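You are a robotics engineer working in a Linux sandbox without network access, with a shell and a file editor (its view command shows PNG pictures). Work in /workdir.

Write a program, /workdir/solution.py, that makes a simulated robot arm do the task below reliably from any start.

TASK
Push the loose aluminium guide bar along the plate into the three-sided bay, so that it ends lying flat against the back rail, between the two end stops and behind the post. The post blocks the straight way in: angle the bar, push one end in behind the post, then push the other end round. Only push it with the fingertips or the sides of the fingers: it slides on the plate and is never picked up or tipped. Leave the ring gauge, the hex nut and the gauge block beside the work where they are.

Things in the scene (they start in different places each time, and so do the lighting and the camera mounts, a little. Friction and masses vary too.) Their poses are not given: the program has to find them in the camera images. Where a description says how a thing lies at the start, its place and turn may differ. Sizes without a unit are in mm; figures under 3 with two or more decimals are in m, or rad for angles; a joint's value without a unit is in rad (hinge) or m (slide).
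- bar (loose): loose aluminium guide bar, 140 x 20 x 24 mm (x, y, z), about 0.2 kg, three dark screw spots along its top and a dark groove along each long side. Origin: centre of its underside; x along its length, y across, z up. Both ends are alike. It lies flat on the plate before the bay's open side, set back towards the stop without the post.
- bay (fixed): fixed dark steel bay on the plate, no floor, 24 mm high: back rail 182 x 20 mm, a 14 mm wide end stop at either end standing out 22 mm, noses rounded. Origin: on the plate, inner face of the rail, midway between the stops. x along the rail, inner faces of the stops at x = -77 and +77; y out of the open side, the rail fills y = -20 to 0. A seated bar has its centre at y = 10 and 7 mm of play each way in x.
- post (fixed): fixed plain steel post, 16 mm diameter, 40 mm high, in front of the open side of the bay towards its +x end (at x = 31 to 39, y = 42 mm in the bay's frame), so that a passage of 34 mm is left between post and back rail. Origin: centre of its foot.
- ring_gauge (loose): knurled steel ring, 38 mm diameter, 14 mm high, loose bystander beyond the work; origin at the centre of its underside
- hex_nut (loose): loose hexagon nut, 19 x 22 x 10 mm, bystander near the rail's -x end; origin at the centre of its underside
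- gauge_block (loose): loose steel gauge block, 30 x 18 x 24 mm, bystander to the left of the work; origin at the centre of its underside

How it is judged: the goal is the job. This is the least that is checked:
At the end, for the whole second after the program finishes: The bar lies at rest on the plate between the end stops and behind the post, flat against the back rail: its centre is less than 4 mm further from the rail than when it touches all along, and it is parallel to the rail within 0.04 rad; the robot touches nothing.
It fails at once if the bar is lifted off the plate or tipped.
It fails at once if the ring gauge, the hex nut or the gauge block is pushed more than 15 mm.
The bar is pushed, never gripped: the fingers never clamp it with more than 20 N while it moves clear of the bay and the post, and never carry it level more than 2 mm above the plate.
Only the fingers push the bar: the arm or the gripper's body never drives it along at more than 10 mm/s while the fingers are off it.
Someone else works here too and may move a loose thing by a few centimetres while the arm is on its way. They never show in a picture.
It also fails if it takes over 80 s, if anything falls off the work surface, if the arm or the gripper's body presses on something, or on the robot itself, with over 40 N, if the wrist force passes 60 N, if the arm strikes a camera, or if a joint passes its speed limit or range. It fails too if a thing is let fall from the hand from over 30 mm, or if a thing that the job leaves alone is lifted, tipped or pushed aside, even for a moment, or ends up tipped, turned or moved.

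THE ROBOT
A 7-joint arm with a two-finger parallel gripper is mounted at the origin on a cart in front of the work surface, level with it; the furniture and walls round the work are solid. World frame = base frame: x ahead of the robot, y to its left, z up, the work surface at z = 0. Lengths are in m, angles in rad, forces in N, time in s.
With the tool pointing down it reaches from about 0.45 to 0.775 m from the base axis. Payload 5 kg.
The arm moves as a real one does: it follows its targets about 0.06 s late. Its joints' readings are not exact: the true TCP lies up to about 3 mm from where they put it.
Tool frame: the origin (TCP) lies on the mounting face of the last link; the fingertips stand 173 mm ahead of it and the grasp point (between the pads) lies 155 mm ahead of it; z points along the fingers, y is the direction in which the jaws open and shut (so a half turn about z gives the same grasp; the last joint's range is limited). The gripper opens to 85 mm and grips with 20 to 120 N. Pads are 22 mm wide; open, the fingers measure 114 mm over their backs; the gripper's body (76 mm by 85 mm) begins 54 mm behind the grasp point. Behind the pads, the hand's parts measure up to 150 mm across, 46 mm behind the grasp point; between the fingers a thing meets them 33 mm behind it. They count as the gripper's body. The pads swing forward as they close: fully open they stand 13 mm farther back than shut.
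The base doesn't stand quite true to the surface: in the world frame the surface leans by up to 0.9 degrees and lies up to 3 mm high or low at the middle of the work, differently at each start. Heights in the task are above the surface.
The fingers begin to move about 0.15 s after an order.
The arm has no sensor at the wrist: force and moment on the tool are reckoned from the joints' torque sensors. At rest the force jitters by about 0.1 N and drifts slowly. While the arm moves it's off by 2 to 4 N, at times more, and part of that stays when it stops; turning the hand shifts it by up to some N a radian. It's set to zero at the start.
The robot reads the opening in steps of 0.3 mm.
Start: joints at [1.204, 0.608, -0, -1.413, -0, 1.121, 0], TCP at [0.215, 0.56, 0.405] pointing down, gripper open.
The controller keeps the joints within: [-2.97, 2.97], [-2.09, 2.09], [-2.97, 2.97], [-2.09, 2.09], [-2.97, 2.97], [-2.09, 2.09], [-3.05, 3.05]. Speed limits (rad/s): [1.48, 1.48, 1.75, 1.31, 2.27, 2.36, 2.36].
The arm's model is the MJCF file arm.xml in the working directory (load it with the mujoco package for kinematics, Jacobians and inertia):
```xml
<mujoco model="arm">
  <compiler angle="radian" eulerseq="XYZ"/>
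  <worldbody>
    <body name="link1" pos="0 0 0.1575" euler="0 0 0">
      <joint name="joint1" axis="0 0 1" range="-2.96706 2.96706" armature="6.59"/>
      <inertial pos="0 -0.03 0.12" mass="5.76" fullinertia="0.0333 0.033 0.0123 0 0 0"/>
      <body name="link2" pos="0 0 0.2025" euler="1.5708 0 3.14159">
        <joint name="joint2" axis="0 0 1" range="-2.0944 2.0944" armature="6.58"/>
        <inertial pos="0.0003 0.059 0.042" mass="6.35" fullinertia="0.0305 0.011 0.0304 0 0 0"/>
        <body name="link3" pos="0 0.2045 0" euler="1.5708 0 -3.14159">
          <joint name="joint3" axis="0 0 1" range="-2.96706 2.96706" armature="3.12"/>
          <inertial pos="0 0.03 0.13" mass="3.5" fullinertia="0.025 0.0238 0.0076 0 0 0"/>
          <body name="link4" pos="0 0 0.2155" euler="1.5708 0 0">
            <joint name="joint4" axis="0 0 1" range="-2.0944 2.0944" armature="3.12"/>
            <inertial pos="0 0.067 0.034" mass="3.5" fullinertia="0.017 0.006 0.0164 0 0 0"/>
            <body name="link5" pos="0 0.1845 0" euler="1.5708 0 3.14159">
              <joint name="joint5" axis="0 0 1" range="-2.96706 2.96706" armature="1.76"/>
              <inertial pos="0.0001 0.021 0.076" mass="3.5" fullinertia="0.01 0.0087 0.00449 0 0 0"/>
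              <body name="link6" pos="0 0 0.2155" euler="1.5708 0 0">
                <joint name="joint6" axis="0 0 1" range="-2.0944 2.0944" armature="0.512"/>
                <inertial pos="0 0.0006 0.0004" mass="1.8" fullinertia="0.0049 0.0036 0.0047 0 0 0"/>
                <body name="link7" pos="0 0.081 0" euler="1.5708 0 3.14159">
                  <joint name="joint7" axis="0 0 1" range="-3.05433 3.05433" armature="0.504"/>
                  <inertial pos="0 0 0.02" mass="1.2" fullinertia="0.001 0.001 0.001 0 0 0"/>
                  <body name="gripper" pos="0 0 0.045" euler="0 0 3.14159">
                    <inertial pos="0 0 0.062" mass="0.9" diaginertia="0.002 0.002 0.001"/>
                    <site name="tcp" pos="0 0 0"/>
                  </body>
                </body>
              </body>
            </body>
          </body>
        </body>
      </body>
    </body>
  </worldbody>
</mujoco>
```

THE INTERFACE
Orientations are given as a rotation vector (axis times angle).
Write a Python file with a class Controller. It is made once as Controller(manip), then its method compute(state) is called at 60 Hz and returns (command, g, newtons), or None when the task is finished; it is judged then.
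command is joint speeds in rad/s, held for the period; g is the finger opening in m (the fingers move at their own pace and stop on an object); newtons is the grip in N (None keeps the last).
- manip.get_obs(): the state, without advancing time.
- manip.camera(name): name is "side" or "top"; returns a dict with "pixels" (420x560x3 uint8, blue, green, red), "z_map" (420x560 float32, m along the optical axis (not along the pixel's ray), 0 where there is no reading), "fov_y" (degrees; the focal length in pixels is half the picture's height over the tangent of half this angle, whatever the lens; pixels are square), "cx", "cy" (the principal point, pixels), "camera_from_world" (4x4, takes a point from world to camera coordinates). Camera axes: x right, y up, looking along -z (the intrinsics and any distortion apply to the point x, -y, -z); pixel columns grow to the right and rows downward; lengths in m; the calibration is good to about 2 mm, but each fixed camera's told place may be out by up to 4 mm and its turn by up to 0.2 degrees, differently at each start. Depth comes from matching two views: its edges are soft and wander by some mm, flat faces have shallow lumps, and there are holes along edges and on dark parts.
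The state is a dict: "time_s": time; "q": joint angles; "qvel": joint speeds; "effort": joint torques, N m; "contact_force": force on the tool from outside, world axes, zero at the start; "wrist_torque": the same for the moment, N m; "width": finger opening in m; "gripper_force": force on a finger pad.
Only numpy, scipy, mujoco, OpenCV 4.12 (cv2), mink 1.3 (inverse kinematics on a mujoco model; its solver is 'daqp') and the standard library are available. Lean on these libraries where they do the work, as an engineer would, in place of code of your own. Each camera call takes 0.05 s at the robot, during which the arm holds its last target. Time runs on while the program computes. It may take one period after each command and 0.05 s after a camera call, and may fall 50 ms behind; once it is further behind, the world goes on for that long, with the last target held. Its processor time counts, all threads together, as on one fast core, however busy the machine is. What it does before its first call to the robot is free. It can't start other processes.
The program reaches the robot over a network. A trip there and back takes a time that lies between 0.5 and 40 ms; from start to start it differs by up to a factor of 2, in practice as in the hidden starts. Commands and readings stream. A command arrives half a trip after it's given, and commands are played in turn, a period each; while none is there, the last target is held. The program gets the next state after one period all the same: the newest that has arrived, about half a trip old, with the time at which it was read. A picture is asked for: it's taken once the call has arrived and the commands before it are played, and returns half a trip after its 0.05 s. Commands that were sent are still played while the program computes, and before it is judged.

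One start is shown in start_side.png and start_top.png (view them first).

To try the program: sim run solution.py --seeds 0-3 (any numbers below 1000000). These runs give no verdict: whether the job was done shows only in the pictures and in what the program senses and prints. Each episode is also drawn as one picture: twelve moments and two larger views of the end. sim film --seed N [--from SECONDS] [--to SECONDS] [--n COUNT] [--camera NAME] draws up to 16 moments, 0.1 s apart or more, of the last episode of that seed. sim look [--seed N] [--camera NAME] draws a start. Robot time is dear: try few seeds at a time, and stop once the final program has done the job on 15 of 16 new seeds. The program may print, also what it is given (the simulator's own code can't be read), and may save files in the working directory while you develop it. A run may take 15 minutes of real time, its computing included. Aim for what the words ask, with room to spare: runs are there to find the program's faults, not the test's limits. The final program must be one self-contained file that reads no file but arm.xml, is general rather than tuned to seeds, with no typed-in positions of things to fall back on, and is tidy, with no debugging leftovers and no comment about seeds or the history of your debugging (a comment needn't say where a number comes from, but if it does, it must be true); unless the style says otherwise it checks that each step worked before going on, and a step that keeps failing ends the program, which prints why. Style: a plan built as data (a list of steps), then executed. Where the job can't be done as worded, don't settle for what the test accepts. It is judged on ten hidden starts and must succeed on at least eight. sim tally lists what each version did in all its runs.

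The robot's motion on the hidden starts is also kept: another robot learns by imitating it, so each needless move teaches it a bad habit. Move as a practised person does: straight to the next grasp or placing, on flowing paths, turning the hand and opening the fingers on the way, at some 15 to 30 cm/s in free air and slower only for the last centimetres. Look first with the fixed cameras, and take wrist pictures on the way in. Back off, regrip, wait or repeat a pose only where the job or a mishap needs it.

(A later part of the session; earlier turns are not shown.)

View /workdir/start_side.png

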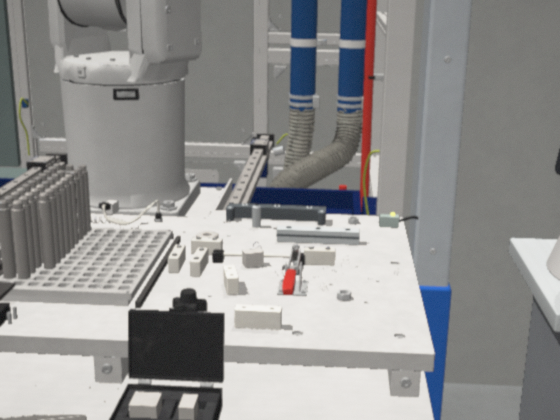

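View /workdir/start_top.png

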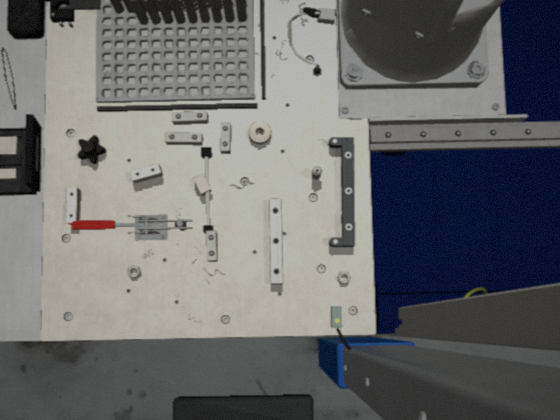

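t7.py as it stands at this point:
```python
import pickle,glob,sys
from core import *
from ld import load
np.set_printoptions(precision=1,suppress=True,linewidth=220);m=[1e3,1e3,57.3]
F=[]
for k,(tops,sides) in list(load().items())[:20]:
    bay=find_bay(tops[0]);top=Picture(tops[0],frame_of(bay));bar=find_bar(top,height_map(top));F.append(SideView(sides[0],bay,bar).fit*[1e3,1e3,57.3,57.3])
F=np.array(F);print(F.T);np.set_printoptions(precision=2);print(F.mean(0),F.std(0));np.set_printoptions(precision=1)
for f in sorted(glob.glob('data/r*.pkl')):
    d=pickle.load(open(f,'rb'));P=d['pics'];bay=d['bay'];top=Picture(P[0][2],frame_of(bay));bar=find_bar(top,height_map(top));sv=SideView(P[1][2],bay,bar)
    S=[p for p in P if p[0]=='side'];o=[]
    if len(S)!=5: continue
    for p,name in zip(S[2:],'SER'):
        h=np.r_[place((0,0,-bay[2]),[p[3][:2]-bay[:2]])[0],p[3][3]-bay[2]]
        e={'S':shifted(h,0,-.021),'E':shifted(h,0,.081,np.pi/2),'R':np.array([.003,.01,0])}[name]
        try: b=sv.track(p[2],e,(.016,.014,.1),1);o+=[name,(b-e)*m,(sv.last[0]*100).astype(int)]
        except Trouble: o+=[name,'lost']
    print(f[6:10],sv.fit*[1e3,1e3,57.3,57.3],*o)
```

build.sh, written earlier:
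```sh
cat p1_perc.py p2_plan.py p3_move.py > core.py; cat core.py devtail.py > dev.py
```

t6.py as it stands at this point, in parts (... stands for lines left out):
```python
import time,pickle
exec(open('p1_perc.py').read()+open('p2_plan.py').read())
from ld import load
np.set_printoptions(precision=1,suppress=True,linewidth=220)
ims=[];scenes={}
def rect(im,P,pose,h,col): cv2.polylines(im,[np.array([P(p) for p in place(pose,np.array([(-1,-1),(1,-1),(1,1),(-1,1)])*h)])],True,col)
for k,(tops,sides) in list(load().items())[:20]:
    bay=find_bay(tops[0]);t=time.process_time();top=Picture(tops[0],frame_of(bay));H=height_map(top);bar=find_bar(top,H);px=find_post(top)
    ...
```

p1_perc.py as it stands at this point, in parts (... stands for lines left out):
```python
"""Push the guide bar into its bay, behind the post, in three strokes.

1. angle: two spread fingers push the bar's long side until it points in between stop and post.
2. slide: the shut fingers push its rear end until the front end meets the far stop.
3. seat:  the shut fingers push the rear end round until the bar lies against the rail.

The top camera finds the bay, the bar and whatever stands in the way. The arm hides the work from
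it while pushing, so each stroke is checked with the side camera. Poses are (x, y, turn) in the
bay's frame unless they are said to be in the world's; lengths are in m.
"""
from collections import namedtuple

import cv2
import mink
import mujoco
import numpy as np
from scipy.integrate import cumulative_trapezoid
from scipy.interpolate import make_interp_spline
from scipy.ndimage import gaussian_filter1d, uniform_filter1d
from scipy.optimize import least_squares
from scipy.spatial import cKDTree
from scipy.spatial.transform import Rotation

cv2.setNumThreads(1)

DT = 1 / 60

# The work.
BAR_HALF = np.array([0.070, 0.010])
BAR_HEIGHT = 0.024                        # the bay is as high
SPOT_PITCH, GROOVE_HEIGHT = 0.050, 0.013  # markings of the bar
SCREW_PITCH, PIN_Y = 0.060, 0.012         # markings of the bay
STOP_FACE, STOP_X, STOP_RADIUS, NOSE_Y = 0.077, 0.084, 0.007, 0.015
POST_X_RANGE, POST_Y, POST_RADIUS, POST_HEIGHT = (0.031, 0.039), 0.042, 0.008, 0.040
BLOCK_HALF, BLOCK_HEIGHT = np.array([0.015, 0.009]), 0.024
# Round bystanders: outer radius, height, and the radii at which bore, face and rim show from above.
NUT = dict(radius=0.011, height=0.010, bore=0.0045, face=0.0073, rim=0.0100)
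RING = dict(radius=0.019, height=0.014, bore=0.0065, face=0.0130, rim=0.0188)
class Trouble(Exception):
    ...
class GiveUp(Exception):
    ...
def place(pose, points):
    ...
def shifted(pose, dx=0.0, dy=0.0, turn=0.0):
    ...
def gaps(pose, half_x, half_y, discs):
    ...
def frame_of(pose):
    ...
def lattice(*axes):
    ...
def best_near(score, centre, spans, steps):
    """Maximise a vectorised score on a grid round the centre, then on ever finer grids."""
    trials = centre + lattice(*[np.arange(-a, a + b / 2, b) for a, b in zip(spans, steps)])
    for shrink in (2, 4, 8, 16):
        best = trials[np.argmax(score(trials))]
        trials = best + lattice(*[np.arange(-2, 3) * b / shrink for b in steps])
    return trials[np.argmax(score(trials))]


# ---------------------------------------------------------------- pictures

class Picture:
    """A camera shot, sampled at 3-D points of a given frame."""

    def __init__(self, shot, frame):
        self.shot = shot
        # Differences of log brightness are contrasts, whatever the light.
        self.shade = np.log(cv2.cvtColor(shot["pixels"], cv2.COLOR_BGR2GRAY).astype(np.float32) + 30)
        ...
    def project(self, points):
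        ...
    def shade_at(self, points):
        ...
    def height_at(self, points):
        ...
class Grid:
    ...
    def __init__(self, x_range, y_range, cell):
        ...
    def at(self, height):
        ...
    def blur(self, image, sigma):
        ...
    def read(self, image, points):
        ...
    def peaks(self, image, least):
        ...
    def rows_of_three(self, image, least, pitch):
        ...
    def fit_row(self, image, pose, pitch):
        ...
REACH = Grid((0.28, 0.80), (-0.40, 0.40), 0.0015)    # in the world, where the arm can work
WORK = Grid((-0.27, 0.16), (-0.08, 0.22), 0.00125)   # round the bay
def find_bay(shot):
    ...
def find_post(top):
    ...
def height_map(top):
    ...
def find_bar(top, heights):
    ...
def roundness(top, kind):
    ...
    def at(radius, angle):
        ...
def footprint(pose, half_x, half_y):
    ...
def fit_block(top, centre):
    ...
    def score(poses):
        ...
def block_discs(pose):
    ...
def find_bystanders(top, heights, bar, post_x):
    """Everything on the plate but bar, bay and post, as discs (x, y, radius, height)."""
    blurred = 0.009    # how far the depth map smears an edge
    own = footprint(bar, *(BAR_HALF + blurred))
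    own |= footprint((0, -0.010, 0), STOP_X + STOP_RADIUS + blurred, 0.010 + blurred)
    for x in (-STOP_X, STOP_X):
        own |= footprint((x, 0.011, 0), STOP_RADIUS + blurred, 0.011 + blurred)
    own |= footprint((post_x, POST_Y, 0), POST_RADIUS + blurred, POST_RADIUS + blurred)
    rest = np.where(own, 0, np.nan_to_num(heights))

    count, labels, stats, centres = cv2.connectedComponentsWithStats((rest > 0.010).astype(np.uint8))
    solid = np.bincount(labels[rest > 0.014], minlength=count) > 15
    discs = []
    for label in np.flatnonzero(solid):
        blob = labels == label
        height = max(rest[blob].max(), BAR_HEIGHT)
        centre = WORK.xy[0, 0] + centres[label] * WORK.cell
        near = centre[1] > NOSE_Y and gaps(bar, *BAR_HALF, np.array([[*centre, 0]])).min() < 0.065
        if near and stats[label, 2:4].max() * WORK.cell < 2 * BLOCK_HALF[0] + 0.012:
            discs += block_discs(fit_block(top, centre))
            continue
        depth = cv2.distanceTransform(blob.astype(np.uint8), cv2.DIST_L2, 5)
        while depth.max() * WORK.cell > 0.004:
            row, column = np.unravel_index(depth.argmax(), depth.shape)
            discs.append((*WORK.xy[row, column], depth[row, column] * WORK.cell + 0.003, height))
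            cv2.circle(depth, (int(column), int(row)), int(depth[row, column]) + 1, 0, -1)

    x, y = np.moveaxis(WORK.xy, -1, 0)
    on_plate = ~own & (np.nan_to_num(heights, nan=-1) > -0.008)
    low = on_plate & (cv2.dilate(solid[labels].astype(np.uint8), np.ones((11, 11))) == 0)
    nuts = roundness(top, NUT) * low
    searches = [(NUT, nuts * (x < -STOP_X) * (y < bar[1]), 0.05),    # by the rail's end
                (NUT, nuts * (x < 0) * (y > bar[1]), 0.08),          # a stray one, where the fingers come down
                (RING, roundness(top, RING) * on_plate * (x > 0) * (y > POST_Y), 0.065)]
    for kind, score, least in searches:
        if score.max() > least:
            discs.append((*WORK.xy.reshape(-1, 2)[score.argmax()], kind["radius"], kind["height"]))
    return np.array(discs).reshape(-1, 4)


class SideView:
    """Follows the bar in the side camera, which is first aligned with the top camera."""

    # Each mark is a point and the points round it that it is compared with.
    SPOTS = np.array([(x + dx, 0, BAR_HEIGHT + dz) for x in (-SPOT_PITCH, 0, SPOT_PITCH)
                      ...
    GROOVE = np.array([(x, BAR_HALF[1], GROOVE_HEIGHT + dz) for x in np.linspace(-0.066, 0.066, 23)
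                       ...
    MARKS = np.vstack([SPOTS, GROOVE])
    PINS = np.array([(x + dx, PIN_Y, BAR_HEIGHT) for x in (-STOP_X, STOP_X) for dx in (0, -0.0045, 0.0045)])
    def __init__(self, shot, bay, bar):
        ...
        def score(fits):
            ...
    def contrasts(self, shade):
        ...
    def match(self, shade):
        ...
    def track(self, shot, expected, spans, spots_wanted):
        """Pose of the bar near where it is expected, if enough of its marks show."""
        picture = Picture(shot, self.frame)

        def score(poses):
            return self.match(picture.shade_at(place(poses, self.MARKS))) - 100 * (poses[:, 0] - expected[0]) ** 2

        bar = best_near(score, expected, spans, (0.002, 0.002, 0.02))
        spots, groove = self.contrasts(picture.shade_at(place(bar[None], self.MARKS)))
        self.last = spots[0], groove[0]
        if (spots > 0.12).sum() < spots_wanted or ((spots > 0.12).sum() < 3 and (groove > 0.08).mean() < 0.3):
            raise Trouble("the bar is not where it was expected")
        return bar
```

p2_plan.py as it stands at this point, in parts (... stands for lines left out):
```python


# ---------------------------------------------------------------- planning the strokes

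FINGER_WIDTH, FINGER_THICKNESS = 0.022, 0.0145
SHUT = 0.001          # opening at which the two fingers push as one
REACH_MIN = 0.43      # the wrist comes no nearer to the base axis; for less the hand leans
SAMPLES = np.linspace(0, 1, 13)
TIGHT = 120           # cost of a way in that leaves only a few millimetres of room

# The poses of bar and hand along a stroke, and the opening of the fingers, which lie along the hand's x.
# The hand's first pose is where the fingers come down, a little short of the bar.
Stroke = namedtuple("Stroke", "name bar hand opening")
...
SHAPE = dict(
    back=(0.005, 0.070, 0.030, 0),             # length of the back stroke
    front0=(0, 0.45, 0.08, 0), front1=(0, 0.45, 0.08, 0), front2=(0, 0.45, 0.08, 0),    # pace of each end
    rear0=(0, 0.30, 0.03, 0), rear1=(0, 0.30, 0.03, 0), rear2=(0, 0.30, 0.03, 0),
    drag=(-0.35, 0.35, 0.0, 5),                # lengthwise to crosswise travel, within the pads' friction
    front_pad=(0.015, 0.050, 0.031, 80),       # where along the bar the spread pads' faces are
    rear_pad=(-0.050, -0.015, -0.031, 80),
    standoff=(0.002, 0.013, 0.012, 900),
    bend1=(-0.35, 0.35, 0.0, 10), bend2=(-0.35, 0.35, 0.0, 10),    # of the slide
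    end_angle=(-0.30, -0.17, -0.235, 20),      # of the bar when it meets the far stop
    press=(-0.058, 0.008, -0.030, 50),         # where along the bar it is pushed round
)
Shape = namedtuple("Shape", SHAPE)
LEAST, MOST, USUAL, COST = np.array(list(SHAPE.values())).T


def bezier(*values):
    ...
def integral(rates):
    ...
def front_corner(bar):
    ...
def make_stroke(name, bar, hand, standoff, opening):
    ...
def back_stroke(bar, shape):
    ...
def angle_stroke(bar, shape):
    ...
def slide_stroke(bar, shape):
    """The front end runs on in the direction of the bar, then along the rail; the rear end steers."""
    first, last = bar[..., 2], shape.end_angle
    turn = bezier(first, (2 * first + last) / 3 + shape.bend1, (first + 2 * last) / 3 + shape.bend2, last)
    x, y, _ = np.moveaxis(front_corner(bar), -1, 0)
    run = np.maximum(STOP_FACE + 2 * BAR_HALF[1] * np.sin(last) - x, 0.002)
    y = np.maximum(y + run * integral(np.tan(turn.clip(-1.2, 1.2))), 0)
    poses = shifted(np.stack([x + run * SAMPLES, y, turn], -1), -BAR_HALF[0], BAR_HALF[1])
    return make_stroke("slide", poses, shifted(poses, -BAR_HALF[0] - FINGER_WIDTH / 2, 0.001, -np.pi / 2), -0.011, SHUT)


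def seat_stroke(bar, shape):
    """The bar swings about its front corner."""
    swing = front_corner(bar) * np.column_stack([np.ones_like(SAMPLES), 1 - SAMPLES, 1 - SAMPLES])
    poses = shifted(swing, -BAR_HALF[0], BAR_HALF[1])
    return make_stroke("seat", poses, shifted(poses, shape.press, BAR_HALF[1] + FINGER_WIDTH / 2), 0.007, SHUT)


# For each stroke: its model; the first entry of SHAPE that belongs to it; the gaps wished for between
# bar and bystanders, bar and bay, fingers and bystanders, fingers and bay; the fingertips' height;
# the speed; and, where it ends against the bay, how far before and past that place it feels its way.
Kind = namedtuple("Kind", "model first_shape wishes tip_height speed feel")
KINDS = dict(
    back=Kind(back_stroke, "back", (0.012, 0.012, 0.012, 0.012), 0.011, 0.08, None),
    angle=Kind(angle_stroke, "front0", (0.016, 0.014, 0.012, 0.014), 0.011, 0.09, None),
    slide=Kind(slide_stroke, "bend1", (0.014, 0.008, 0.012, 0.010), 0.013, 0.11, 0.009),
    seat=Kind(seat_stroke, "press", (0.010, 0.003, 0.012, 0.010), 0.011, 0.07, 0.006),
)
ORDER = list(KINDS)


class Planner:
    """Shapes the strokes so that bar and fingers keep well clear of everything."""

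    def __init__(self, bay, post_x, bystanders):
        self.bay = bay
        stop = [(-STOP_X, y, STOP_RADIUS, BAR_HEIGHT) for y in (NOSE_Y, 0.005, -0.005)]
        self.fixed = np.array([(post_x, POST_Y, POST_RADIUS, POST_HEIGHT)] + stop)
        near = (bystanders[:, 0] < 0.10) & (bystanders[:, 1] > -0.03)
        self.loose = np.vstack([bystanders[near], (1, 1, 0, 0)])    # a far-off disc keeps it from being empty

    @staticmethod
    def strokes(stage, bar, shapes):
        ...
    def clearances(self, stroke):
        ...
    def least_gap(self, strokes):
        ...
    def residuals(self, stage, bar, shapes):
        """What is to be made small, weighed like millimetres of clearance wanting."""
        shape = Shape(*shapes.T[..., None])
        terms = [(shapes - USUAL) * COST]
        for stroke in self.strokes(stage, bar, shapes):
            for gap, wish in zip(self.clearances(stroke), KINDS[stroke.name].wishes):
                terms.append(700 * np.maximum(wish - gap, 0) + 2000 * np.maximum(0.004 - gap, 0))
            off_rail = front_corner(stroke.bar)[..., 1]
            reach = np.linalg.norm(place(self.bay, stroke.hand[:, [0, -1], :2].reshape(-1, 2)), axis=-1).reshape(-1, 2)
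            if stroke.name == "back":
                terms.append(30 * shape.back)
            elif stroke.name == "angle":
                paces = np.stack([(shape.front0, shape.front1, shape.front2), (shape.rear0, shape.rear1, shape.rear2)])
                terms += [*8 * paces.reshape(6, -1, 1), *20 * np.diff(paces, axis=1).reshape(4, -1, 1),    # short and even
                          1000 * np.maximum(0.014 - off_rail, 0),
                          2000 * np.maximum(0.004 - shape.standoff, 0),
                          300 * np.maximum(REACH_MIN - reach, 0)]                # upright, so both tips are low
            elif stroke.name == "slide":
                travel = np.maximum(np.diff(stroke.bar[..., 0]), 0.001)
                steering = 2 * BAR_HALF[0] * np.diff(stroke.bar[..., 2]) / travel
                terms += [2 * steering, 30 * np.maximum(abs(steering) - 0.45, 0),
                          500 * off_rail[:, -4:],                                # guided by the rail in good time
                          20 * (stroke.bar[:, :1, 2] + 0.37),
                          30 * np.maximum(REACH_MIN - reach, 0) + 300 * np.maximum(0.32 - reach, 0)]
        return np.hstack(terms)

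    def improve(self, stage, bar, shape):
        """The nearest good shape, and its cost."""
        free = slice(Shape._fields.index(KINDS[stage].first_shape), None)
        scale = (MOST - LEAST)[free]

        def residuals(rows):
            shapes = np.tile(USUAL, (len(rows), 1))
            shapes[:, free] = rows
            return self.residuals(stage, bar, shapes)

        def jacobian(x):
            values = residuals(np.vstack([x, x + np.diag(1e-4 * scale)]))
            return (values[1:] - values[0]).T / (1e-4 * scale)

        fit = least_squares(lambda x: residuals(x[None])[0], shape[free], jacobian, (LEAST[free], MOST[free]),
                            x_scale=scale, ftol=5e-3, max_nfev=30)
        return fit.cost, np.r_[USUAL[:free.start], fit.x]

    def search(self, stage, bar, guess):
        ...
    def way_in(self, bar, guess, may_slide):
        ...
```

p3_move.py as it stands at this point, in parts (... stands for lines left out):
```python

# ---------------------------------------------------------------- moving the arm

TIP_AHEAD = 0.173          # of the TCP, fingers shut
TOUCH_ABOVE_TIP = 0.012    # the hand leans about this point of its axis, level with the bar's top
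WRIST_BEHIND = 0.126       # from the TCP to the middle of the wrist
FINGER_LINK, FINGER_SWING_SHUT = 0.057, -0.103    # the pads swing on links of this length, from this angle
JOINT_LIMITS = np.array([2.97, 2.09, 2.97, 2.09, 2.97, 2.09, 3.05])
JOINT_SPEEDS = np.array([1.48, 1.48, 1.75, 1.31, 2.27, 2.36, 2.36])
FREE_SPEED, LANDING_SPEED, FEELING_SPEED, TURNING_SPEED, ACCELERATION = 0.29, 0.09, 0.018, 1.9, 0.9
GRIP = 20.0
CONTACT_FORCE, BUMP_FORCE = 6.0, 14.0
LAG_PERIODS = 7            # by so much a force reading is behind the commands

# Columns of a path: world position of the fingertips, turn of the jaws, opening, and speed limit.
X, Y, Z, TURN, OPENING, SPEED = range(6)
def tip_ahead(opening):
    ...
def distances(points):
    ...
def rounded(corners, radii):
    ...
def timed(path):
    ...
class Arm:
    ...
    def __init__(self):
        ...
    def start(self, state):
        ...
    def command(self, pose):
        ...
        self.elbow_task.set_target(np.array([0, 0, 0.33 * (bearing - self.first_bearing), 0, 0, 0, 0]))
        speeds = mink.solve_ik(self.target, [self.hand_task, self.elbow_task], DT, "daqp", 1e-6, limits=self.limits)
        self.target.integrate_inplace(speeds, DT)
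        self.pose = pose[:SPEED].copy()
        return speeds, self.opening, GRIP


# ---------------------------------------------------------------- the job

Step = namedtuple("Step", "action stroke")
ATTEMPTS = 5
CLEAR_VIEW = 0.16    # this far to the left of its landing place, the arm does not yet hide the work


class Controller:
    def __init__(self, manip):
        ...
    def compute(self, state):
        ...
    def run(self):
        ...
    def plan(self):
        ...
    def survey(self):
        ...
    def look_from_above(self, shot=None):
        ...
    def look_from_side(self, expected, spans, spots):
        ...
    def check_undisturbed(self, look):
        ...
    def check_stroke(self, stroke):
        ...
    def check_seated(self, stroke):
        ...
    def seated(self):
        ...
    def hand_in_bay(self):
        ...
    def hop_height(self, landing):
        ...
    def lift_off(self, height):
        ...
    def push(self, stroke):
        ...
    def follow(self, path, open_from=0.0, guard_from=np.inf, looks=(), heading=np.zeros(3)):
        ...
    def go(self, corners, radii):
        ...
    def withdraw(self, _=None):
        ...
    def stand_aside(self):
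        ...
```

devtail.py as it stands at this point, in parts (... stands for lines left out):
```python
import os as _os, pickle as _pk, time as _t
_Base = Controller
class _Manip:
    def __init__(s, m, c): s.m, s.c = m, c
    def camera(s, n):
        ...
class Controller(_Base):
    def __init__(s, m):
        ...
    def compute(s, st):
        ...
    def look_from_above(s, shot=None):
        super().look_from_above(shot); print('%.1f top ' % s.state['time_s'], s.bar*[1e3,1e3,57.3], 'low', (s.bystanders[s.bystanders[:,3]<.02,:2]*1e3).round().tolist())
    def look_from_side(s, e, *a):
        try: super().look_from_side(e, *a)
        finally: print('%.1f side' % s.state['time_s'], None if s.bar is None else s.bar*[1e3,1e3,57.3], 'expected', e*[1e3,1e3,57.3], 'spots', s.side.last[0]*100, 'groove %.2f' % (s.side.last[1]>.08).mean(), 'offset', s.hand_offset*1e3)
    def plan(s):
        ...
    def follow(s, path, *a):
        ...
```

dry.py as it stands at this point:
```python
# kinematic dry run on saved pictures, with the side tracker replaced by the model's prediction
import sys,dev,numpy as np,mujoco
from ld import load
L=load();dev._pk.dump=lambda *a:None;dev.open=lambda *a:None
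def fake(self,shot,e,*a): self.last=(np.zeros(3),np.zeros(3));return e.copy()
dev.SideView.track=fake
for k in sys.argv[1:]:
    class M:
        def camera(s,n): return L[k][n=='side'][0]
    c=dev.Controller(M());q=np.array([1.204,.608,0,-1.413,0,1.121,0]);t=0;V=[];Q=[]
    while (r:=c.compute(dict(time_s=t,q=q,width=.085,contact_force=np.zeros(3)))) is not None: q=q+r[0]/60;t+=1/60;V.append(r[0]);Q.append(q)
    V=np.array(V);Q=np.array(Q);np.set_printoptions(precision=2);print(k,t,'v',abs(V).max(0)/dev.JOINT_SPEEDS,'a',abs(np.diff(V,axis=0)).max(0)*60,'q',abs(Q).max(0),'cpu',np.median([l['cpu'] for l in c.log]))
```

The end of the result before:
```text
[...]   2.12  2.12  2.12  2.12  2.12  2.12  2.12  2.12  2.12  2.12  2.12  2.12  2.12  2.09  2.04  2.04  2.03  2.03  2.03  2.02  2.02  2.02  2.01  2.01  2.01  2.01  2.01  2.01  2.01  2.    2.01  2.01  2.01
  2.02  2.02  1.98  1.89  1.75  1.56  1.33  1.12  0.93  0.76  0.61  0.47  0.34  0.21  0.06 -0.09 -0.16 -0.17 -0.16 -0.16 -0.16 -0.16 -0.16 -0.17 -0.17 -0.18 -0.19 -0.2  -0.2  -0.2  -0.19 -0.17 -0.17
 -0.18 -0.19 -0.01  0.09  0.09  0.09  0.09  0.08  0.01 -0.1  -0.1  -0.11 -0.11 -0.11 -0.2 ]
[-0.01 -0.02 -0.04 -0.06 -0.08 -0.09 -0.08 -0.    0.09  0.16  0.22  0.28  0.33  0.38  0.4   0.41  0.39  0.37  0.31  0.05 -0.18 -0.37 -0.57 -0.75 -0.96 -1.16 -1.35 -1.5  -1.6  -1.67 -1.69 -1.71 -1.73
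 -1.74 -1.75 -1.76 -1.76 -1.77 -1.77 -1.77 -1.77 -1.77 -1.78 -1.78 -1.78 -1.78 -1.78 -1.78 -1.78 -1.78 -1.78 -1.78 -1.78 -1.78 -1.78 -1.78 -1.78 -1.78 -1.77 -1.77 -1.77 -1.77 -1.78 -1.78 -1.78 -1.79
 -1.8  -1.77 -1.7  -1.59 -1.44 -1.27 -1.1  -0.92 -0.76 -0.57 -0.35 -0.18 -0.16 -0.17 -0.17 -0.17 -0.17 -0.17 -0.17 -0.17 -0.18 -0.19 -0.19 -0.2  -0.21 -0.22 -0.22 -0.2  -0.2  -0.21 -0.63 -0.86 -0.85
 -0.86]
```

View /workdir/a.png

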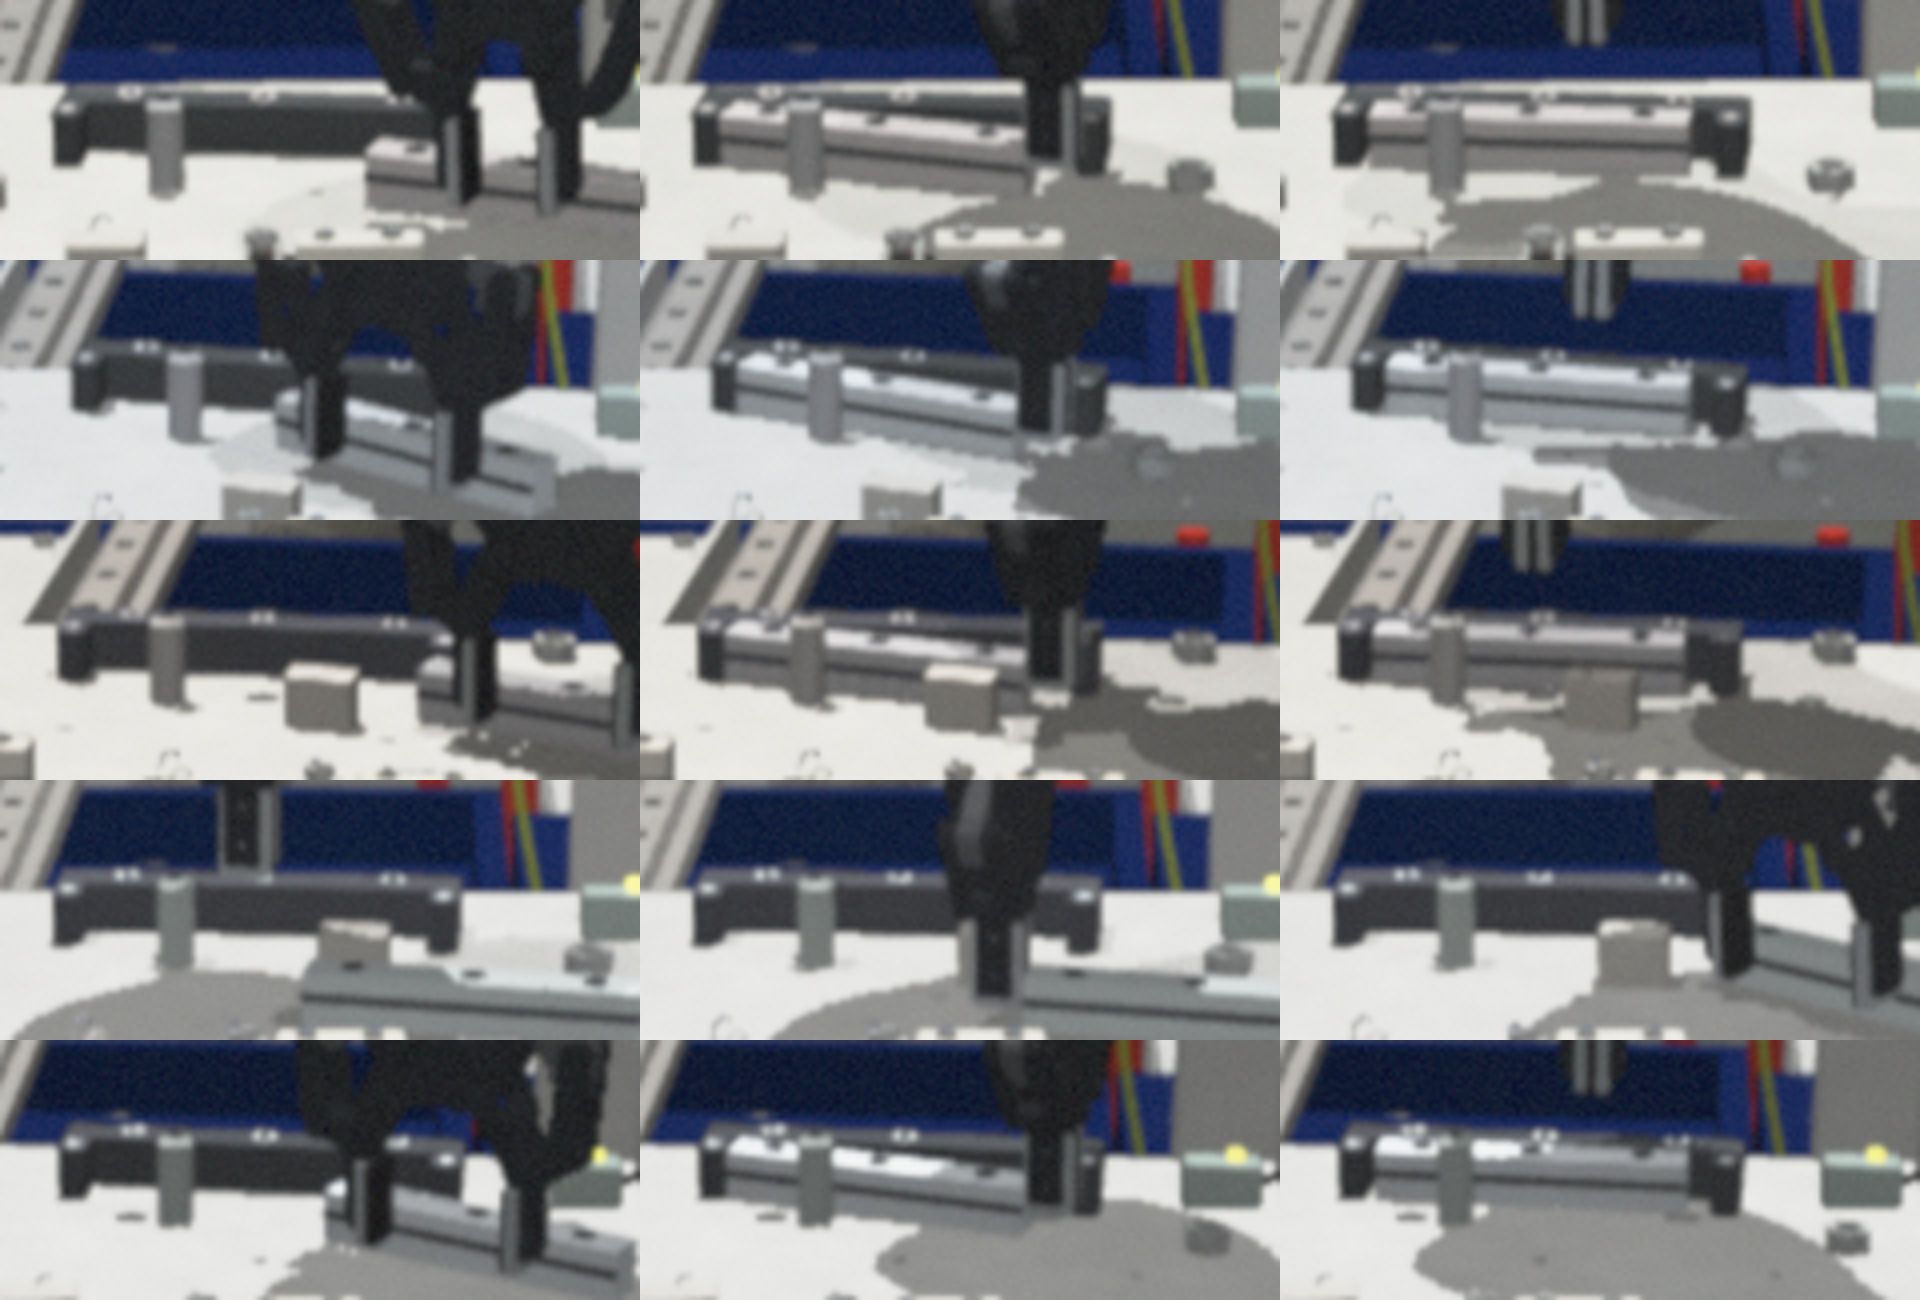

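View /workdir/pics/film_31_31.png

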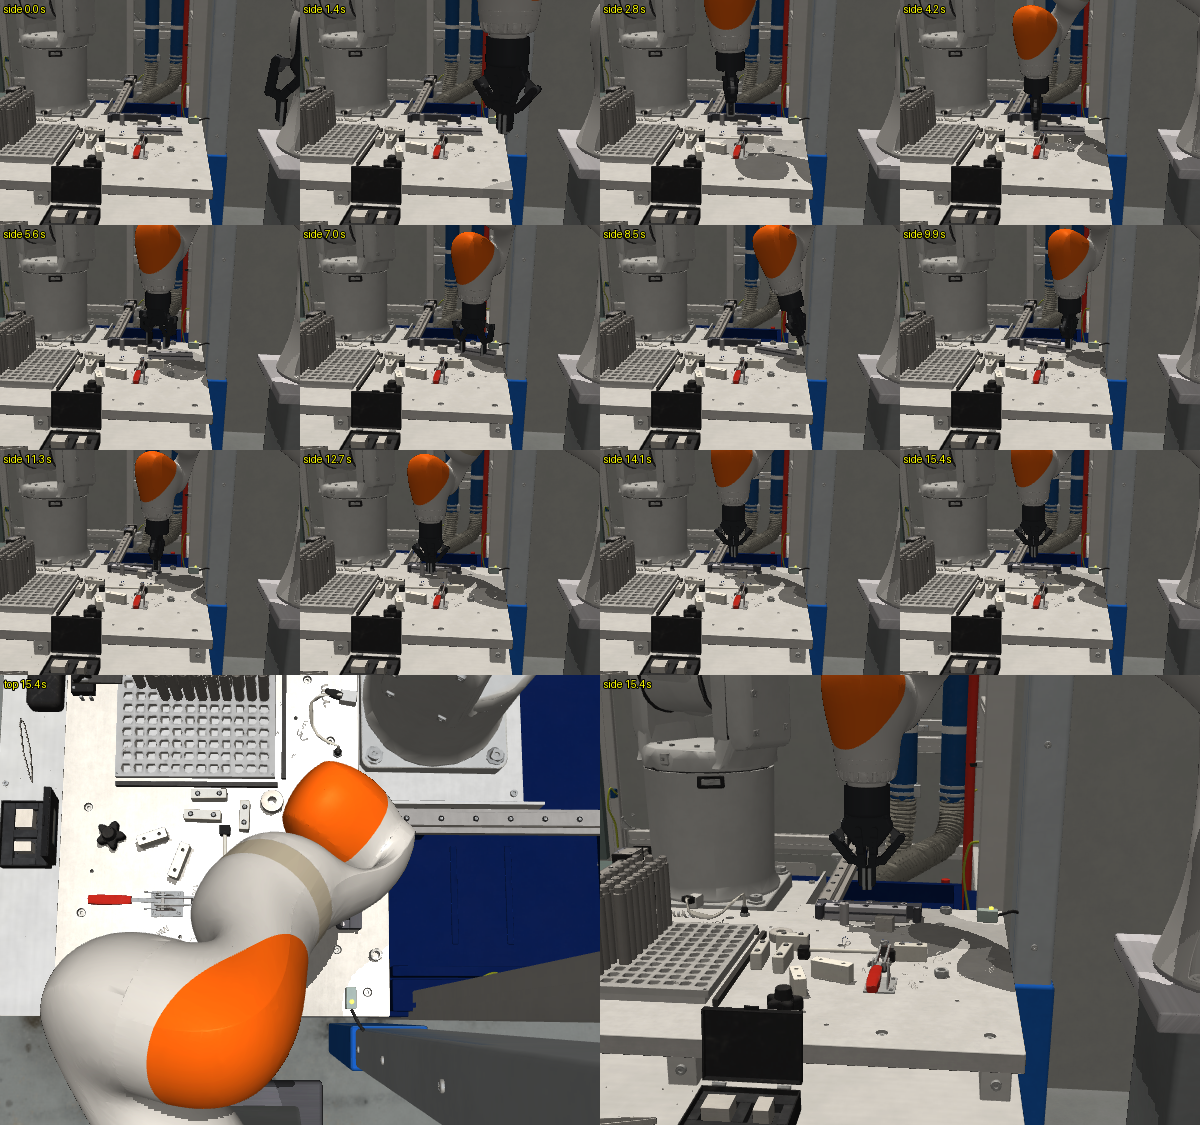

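```bash
cd /workdir; python - <<'E'
import re
def sub(s,a,b):
    assert a in s,a
    return s.replace(a,b)
s=open('p1_perc.py').read()
s=re.sub(r"^.*(find_bay\.last|find_bar\.last|self\.last =|self\.fit = fit).*\n","",s,flags=re.M)
s=sub(s,'''in three strokes.

1. angle''','''in three strokes.

1. angle''')
s=sub(s,'''lies against the rail.

The top''','''lies against the rail.
Where something stands in the way, a "back" stroke along the bar's length first makes room.

The top''')
s=sub(s,"SPOT_PITCH, GROOVE_HEIGHT = 0.050, 0.013  # markings of the bar","SPOT_PITCH, SPOT_HEIGHT, GROOVE_HEIGHT = 0.050, 0.0245, 0.013    # markings of the bar")
s=sub(s,"BAR_HEIGHT = 0.024                        # the bay is as high","BAR_HEIGHT = 0.024    # the bay is as high")
s=sub(s,"0.060, 0.012         # markings","0.060, 0.012    # markings")
s=sub(s,"(x + dx, 0, BAR_HEIGHT + dz)","(x + dx, 0, SPOT_HEIGHT + dz)")
s=sub(s,"""            return self.match(picture.shade_at(place(poses, self.MARKS))) - 100 * (poses[:, 0] - expected[0]) ** 2
""","""            surprise = np.minimum(100 * (poses[:, 0] - expected[0]) ** 2, 0.015)
            return self.match(picture.shade_at(place(poses, self.MARKS))) - surprise
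""")
s=sub(s,"""        if (spots > 0.12).sum() < spots_wanted or ((spots > 0.12).sum() < 3 and (groove > 0.08).mean() < 0.3):
""","""        spots_seen, groove_seen = (spots > 0.12).sum(), (groove > 0.08).mean()
        if spots_seen < spots_wanted or groove_seen < 0.6 - 0.2 * spots_seen:
""")
s=sub(s,"""    """+'"""'+"""A camera shot, sampled at 3-D points of a given frame.""","""    """+'"""'+"""A camera shot, sampled at 3-D points of a given frame.""")
open('p1_perc.py','w').write(s)

s=open('p2_plan.py').read()
s=sub(s,"SHUT = 0.001          # opening at which the two fingers push as one","SHUT = 0.005          # opening at which both pads still meet the bar's end")
s=sub(s,"    end_angle=","    pinch=(0.001, SHUT + 0.001, SHUT, 700),    # opening for slide and seat: less where it is narrow\n    end_angle=")
s=sub(s,"-0.011, SHUT)","-0.011, shape.pinch)")
s=sub(s,"0.007, SHUT)","0.007, shape.pinch)")
s=sub(s,'''seat=Kind(seat_stroke, "press"''','''seat=Kind(seat_stroke, "press"''')
a=s.index("        def residuals(rows):");
s=sub(s,"shapes = np.tile(USUAL, (len(rows), 1))","shapes = np.tile(shape, (len(rows), 1))")
s=sub(s,"np.r_[USUAL[:free.start], fit.x]","np.r_[shape[:free.start], fit.x]")
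s=sub(s,"terms = [(shapes - USUAL) * COST]","terms = [((shapes - USUAL) * COST)[:, open_entries(stage)]]")
s=sub(s,"free = slice(Shape._fields.index(KINDS[stage].first_shape), None)","free = open_entries(stage)")
s=sub(s,"ORDER = list(KINDS)\n",'''ORDER = list(KINDS)

Way = namedtuple("Way", "cost room shape strokes")    # a way into the bay; room is its least gap


def open_entries(stage):
    """The entries of SHAPE that are still to be chosen at a stage."""
    return slice(Shape._fields.index(KINDS[stage].first_shape), None)
''')
s=sub(s,'''"""The nearest good shape, and its cost."""''','''"""The best way from a stage on that is near the given shape."""''')
a=s.index("        return fit.cost, np.r_[shape")
s=s[:a]+'''        shape = np.r_[shape[:free.start], fit.x]
        strokes = [Stroke(s.name, s.bar[0], s.hand[0], s.opening[0, 0]) for s in self.strokes(stage, bar, shape[None])]
        return Way(fit.cost, self.least_gap(strokes), shape, strokes)

    def search(self, stage, bar):
        """The usual way from a stage on or, where that is tight, the best of many others."""
        ways = [self.improve(stage, bar, USUAL)]
        if ways[0].cost > TIGHT:
            trials = LEAST + (MOST - LEAST) * np.random.default_rng(0).random((300, len(SHAPE)))
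            costs = (self.residuals(stage, bar, trials) ** 2).sum(1)
            ways += [self.improve(stage, bar, trial) for trial in trials[np.argsort(costs)[:3]]]
        return min(ways, key=lambda way: way.cost)

    def way_in(self, bar, so_far, may_slide):
        """The way in from where the bar lies. It keeps to the way taken so far, if that still fits."""
        shape = so_far.shape if so_far else USUAL
        x, y, turn = front_corner(bar)
        if x - 2 * BAR_HALF[0] > 0.0015 - STOP_FACE and y < 0.012:
            return self.improve("seat", bar, shape)
        enough = np.clip(so_far.room - 0.002, -0.001, 0.002) if so_far else 0.001
        if may_slide and turn < -0.1:
            way = self.improve("slide", bar, shape)
            if way.room > enough and front_corner(way.strokes[0].bar[-1])[1] < 0.003:
                return way
        if so_far:
            way = self.improve("angle", bar, shape)
            if way.room > enough and way.cost < so_far.cost + TIGHT / 2:
                return way
        way = self.search("angle", bar)
        if way.cost > TIGHT:
            longer = self.search("back", bar)
            if longer.cost + TIGHT < way.cost:
                way = longer
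        if way.room < min(enough, 0.001):
            raise GiveUp("no way into the bay was found that leaves the things beside it untouched")
        return way
'''
open('p2_plan.py','w').write(s)

s=open('p3_move.py').read()
s=sub(s,"JOINT_LIMITS = np.array([2.97, 2.09, 2.97, 2.09, 2.97, 2.09, 3.05])\n","")
s=sub(s,"0.018, 1.9, 0.9","0.018, 1.75, 0.9")
a=s.index("# ---------------------------------------------------------------- the job")
s=s[:a]+'''def swing_point(start, end):
    """A corner between two places that bends the way round the robot's base instead of across it."""
    middle = (start + end) / 2
    radius = 1.03 * (np.hypot(*start[:2]) + np.hypot(*end[:2])) / 2
    return np.r_[middle[:2] * radius / np.hypot(*middle[:2]), middle[Z]]


def pushing_path(hand, opening, kind):
    """The path through the hand's poses (x, y, z, turn) on the bar; it runs on where it feels its way."""
    along, feel = distances(hand), kind.feel or 0
    moving = np.r_[True, np.diff(along) > 1e-6]
    ahead = np.linspace(0, along[-1] + feel, int((along[-1] + feel) / 0.001) + 2)[1:]
    speed = np.where(ahead > along[-1] - feel, FEELING_SPEED, kind.speed)
    poses = make_interp_spline(along[moving], hand[moving], k=1)(ahead)
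    return np.column_stack([poses, np.full(len(ahead), opening), speed])


def off_the_bar(stroke):
    """Unit vector from the bar to the fingers at the end of a stroke."""
    normal = np.array([-np.sin(stroke.hand[-1, 2]), np.cos(stroke.hand[-1, 2])])
    return normal * np.sign((stroke.hand[-1, :2] - stroke.bar[-1, :2]) @ normal)


# ---------------------------------------------------------------- the job

Step = namedtuple("Step", "stroke move check")
MISHAPS_ALLOWED = 4
CLEAR_VIEW = 0.16      # this far to the left of its landing place, the arm does not yet hide the work
HAND_BIAS_Y = 0.004    # the hand tends to come down this far left of where the top camera puts it


class Controller:
    def __init__(self, manip):
        self.manip = manip
        self.arm = Arm()
        self.side = None
        self.bar = None                # None while it is not known where it lies
        self.bystanders = np.empty((0, 4))
        self.way = None
        self.way_out = np.zeros(3)     # the move that takes the fingers off the bar
        self.squared_up = False        # whether a push has shown how the hand lies across the bar
        self.landing_shifts = [0.005, -0.009]
        self.mishaps = 0
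        self.program = self.run()

    def compute(self, state):
        self.state = state
        return next(self.program, None)

    def run(self):
        self.arm.start(self.state)
        try:
            while True:
                try:
                    if self.side is None:
                        self.survey()
                    elif self.bar is None:
                        yield from self.stand_aside()
                        self.look_from_above()
                    yield from self.execute(self.plan())
                    print("done: the bar lies against the rail")
                    return
                except Trouble as trouble:
                    self.note(trouble)
        except GiveUp as reason:
            print(f"stopped: {reason}")
            yield from self.withdraw()

    def plan(self):
        """The list of steps from where the bar now lies."""
        if self.seated():
            return []
        self.way = self.planner.way_in(self.bar, self.way, self.squared_up)
        *strokes, seat = self.way.strokes
        return [Step(stroke, self.push, self.check_stroke) for stroke in strokes] + [
            Step(seat, self.push_and_withdraw, self.check_seated)]

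    def execute(self, steps):
        """Do and check each step, then fit the remaining ones to where it has left the bar."""
        while steps:
            stroke, move, check = steps[0]
            yield from move(stroke)
            check(stroke)
            steps = self.plan()
            if steps and ORDER.index(steps[0].stroke.name) <= ORDER.index(stroke.name):
                self.note(f"the {stroke.name} stroke did not take the bar far enough")

    def note(self, mishap):
        print(f"{self.state['time_s']:.1f} s: {mishap}")
        self.mishaps += 1
        if self.mishaps > MISHAPS_ALLOWED:
            raise GiveUp(f"too many mishaps, the last being that {mishap}")

    def lose_bar(self, reason):
        self.bar = None
        return Trouble(reason)

    # ---- looking and checking

    def survey(self):
        top, side = self.manip.camera("top"), self.manip.camera("side")
        self.bay = find_bay(top)
        self.post_x = find_post(Picture(top, frame_of(self.bay)))
        self.look_from_above(top)
        self.side = SideView(side, self.bay, self.bar)
        # What to add to a place in the bay's frame to get the hand there. Each push improves it.
        self.hand_offset = np.array([self.side.x_disagreement / 2, -HAND_BIAS_Y])

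    def look_from_above(self, shot=None):
        top = Picture(shot or self.manip.camera("top"), frame_of(self.bay))
        heights = height_map(top)
        self.bar = None
        self.bar = find_bar(top, heights)
        seen, known = find_bystanders(top, heights, self.bar, self.post_x), self.bystanders
        if len(known):
            hidden = np.isnan(WORK.read(heights, known[None, :, :2])[0])
            missed = (known[:, 3] < BAR_HEIGHT) & ~np.isin(known[:, 3], seen[:, 3])
            seen = np.vstack([seen, known[hidden | missed]])
        self.bystanders = seen
        self.planner = Planner(self.bay, self.post_x, seen)

    def look_from_side(self, expected, spans, spots_wanted):
        self.bar = None
        self.bar = self.side.track(self.manip.camera("side"), expected, spans, spots_wanted)

    def bar_has_moved(self):
        return (abs(self.bar - self.way.strokes[0].bar[0]) > (0.004, 0.004, 0.045)).any()

    def check_on_the_way(self):
        """The last clear view from above: does the plan still fit what is there?"""
        self.look_from_above()
        if self.bar_has_moved():
            self.way = None
            raise Trouble("the bar has been moved")
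        if self.planner.least_gap(self.way.strokes) < min(self.way.room - 0.004, 0.002):
            self.way = None
            raise Trouble("something has been put in the way")

    def check_before_landing(self):
        self.look_from_side(self.way.strokes[0].bar[0], (0.056, 0.008, 0.06), 2)
        if self.bar_has_moved():
            raise self.lose_bar("the bar has been moved")

    def check_stroke(self, stroke):
        """See where a stroke has left the bar. As the fingers touch it, this also shows where they truly are."""
        self.look_from_side(stroke.bar[-1], (0.016, 0.014, 0.10), 0 if stroke.name == "angle" else 1)
        hand, away = self.hand_in_bay(), off_the_bar(stroke)
        half = BAR_HALF[1] if stroke.name == "angle" else BAR_HALF[0]
        error = (hand[:2] - self.bar[:2]) @ away - half - FINGER_WIDTH / 2
        if abs(error) > 0.013:
            raise self.lose_bar(f"the bar has got away from the fingers in the {stroke.name} stroke")
        self.hand_offset = self.hand_offset + error * away
        if stroke.name == "angle":
            self.squared_up = True
            if abs(self.bar[2] - hand[2]) < 0.05:    # it lies against both fingers, so they know its turn best
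                self.bar[2] = hand[2]

    def check_seated(self, stroke):
        self.look_from_side(stroke.bar[-1], (0.012, 0.012, 0.10), 1)
        if not self.seated():
            raise self.lose_bar("the bar does not lie against the rail")

    def seated(self):
        x, y, turn = self.bar
        return abs(x) < STOP_FACE - BAR_HALF[0] + 0.002 and y < BAR_HALF[1] + 0.0028 and abs(turn) < 0.03

    # ---- moving

    def hand_in_bay(self):
        x, y = place((0, 0, -self.bay[2]), [self.arm.pose[:2] - self.bay[:2]])[0] - self.hand_offset
        return np.array([x, y, self.arm.pose[TURN] - self.bay[2]])

    def hop_height(self, landing):
        """Height for the fingertips that clears all that stands between here and a place in the bay's frame."""
        things = np.vstack([self.planner.fixed, self.bystanders])
        way = np.linspace(self.hand_in_bay()[:2], landing, 40)
        near = cKDTree(way).query(things[:, :2])[0] < things[:, 2] + 0.035
        return things[near, 3].max(initial=BAR_HEIGHT) + 0.022

    def lift_off(self, height):
        """First corners of a path, and their radii: off the bar and up, unless the hand is up already."""
        here, way_out = self.arm.pose[:3], self.way_out
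        self.way_out = np.zeros(3)
        if here[Z] > height - 0.012:
            return [here], []
        above = np.r_[(here + way_out)[:2], height]
        return ([here, here + way_out, above], [0.008, 0.018]) if way_out.any() else ([here, above], [0.018])

    def hop_path(self, stroke, hand):
        """The path over everything to the start of a stroke, and the indices of its rows that are aloft."""
        height = self.hop_height(stroke.hand[0, :2])
        corners, radii = self.lift_off(height)
        arriving = not radii
        above = np.r_[hand[0, :2], height + (0.030 if arriving else 0)]
        if np.linalg.norm(above - corners[-1]) > 0.3:
            corners, radii = corners + [swing_point(corners[-1], above)], radii + [np.inf]
        points = rounded(corners + [above, hand[0, :3], hand[1, :3]], radii + [0.06 if arriving else 0.018, 0.008])

        # The hand turns, and the fingers open or shut, while they are above the bar.
        aloft = np.flatnonzero(points[:, Z] > BAR_HEIGHT + 0.008)
        share = np.interp(np.arange(len(points)), aloft[[0, -1]], (0, 1))[:, None]
        before, after = self.arm.pose[TURN:], np.r_[hand[0, TURN], stroke.opening]
        turning = before + (after - before) * share ** 2 * (3 - 2 * share)
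        room = min(np.linalg.norm(hand[1] - hand[0]), self.planner.clearances(stroke)[2].min())
        landing_speed = LANDING_SPEED / 3 if room < 0.007 and not self.squared_up else LANDING_SPEED
        speed = np.where(np.arange(len(points)) > aloft[-1], LANDING_SPEED, FREE_SPEED)
        speed[(np.arange(len(points)) > aloft[-1]) & (points[:, Z] > BAR_HEIGHT - 0.006)] = landing_speed
        return np.column_stack([points, turning, speed]), aloft

    def push(self, stroke):
        """Go over to the bar and push it through a stroke, in one movement."""
        kind = KINDS[stroke.name]
        hand = np.column_stack([place(self.bay, stroke.hand[:, :2] + self.hand_offset),
                                np.full(len(stroke.hand), kind.tip_height), stroke.hand[:, 2] + self.bay[2]])
        hop, aloft = self.hop_path(stroke, hand)
        path = np.vstack([hop, pushing_path(hand[1:], stroke.opening, kind)])
        marks = distances(path)

        checks = []
        if hop[0, Y] > hand[0, Y] + CLEAR_VIEW + 0.05:
            checks.append((marks[np.argmax(hop[:, Y] < hand[0, Y] + CLEAR_VIEW)], self.check_on_the_way))
        if hop[0, Z] > 0.055:
            checks.append((marks[np.flatnonzero(hop[:, Z] > 0.055)[-1]], self.check_before_landing))

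        away = np.r_[place((0, 0, self.bay[2]), [off_the_bar(stroke)])[0], 0]
        stopped = yield from self.follow(path, marks[aloft[0]], marks[aloft[-1]], checks, away)
        if stopped is not None and self.arm.pose[Z] > kind.tip_height + 0.003:
            if self.landing_shifts:
                standoff = stroke.hand[0, :2] - stroke.hand[1, :2]
                self.hand_offset = self.hand_offset + self.landing_shifts.pop(0) * standoff / np.linalg.norm(standoff)
            raise self.lose_bar("the fingers came down on something")
        self.way_out = 0.007 * away
        if stopped is not None and (not kind.feel or stopped < marks[-1] - 2 * kind.feel - 0.004):
            raise self.lose_bar(f"the {stroke.name} stroke was blocked")
        if stopped is None and kind.feel:    # the bay was not felt: the hand falls short
            self.hand_offset = self.hand_offset - kind.feel * off_the_bar(stroke)

    def push_and_withdraw(self, stroke):
        yield from self.push(stroke)
        yield from self.withdraw()

    def follow(self, path, open_from=0.0, guard_from=np.inf, checks=(), resistance=np.zeros(3)):
        """Run along a path, making the checks at their distances. If the fingers bump into something,
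        or feel the expected resistance, ease off and return how far they got."""
        rows, reached = timed(path)
        checks, forces = list(checks), []
        for i, (row, distance) in enumerate(zip(rows, reached)):
            if checks and distance >= checks[0][0]:
                checks.pop(0)[1]()
            if distance >= open_from:
                self.arm.opening = path[-1, OPENING]
            yield self.arm.command(row)
            forces.append(np.array(self.state["contact_force"]))
            if distance < guard_from:
                forces = forces[-12:]
                continue
            # The reading drifts while the arm moves, so only what is new in it counts.
            extra = forces[-1] - np.median(forces[-40:], axis=0)
            felt = row[SPEED] <= FEELING_SPEED and extra @ resistance > CONTACT_FORCE
            if felt or np.linalg.norm(extra) > BUMP_FORCE:
                contact = max(i - LAG_PERIODS, 0)
                for share in (0.4, 0.8, 1.0):
                    yield self.arm.command(row + share * (rows[contact] - row))
                return reached[contact]
        for _ in range(3):
            yield self.arm.command(rows[-1])
        return None

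    def go(self, corners, radii):
        points = rounded(corners, radii)
        rest = np.tile(np.r_[self.arm.pose[TURN:], FREE_SPEED], (len(points), 1))
        yield from self.follow(np.column_stack([points, rest]))

    def withdraw(self):
        corners, radii = self.lift_off(0.065)
        if radii:
            yield from self.go(corners, radii[:-1])

    def stand_aside(self):
        """Clear the top camera's view of the work."""
        corners, radii = self.lift_off(0.085)
        x, y = place(self.bay, [(-0.06, 0.16 + CLEAR_VIEW)])[0]
        if corners[-1][Y] < y - 0.01:
            yield from self.go(corners + [(max(x, REACH_MIN), y, 0.11)], radii)
'''
open('p3_move.py','w').write(s)

s=open('devtail.py').read()
s=s.replace("'spots', s.side.last[0]*100, 'groove %.2f' % (s.side.last[1]>.08).mean(), ","").replace("s.strokes","s.way.strokes")
s=s.replace("'low', (s.bystanders[s.bystanders[:,3]<.02,:2]*1e3).round().tolist())","'low', (s.bystanders[s.bystanders[:,3]<.02,:2]*1e3).round().tolist(), len(s.bystanders))")
open('devtail.py','w').write(s)
s=open('dry.py').read().replace("self.last=(np.zeros(3),np.zeros(3));","");open('dry.py','w').write(s)
E
sh build.sh; OMP_NUM_THREADS=1 python dry.py g1_ s31 s13 s28 s17 s15 g0_| grep -v -E 'side|top'; python t7.py 2>&1 | tail -3
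```

```text
    plan ['angle', 'slide', 'seat'] [[66, 14, 31, 34], [61, 4, 61, 9], [74, 5, 69, 30]]
    plan ['slide', 'seat'] [[61, 4, 61, 9], [74, 5, 69, 30]]
    plan ['seat'] [[74, 5, 69, 30]]
done: the bar lies against the rail
pid 2604 cpu>30ms [(0, 222), (2.1, 42)]
g1_ 11.366666666666811 v [0.29 0.25 0.11 0.29 0.17 0.11 0.71] a [ 2.    3.19  0.79  4.11  4.1   3.12 45.57] q [1.2  1.01 0.49 2.03 0.69 1.12 2.22] cpu 0.000653491000000006
    plan ['back', 'angle', 'slide', 'seat'] [[34, 86, 27, 62], [16, 13, 24, 41], [12, 6, 11, 6], [15, 6, 10, 7]]
    plan ['angle', 'slide', 'seat'] [[16, 13, 24, 41], [12, 6, 11, 6], [15, 6, 10, 7]]
    plan ['slide', 'seat'] [[12, 6, 11, 6], [15, 6, 10, 7]]
    plan ['seat'] [[15, 6, 10, 7]]
done: the bar lies against the rail
pid 2604 cpu>30ms [(0, 803), (2.3, 80), (4.0, 34)]
s31 14.216666666666953 v [0.28 0.25 0.1  0.3  0.24 0.14 0.83] a [ 1.78  3.89  0.71  4.01  5.2   3.04 47.25] q [1.2  0.99 0.5  2.04 0.72 1.12 2.33] cpu 0.0007980565000003104
    plan ['back', 'angle', 'slide', 'seat'] [[30, 79, 23, 46], [14, 16, 15, 34], [4, 4, 1, 2], [9, 7, 12, 12]]
    plan ['angle', 'slide', 'seat'] [[14, 17, 15, 35], [4, 5, 1, 2], [9, 7, 12, 11]]
    plan ['slide', 'seat'] [[4, 5, 1, 2], [9, 7, 12, 11]]
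    plan ['seat'] [[9, 7, 12, 11]]
done: the bar lies against the rail
pid 2604 cpu>30ms [(0, 1251), (2.3, 71), (4.0, 63), (6.5, 39)]
s13 14.30000000000029 v [0.29 0.28 0.1  0.26 0.25 0.2  0.89] a [ 2.03  4.1   0.91  3.09  5.79  3.02 45.54] q [1.2  0.93 0.51 2.04 0.73 1.12 2.37] cpu 0.0006827110000005021
    plan ['angle', 'slide', 'seat'] [[11, 22, 5, 45], [9, 2, 3, 16], [48, 3, 67, 26]]
    plan ['slide', 'seat'] [[9, 1, 4, 17], [48, 3, 67, 27]]
    plan ['seat'] [[48, 3, 67, 27]]
done: the bar lies against the rail
pid 2604 cpu>30ms [(0, 1226), (2.1, 52), (4.2, 34)]
s28 11.416666666666814 v [0.3  0.28 0.11 0.29 0.19 0.14 0.85] a [ 1.94  3.37  0.83  2.86  4.83  3.04 29.71] q [1.2  0.92 0.51 2.04 0.7  1.12 2.36] cpu 0.0007260410000000661
pid 2604 cpu>30ms [(0, 1184)]
    bay=find_bay(tops[0]);top=Picture(tops[0],frame_of(bay));bar=find_bar(top,height_map(top));F.append(SideView(sides[0],bay,bar).fit*[1e3,1e3,57.3,57.3])
                                                                                                        ^^^^^^^^^^^^^^^^^^^^^^^^^^^^^^
AttributeError: 'SideView' object has no attribute 'fit'
Traceback (most recent call last):
  File "/workdir/dry.py", line 12, in <module>
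    V=np.array(V);Q=np.array(Q);np.set_printoptions(precision=2);print(k,t,'v',abs(V).max(0)/dev.JOINT_SPEEDS,'a',abs(np.diff(V,axis=0)).max(0)*60,'q',abs(Q).max(0),'cpu',np.median([l['cpu'] for l in c.log]))
                                                                               ~~~~~~~~~~^^^
ValueError: zero-size array to reduction operation maximum which has no identity
```

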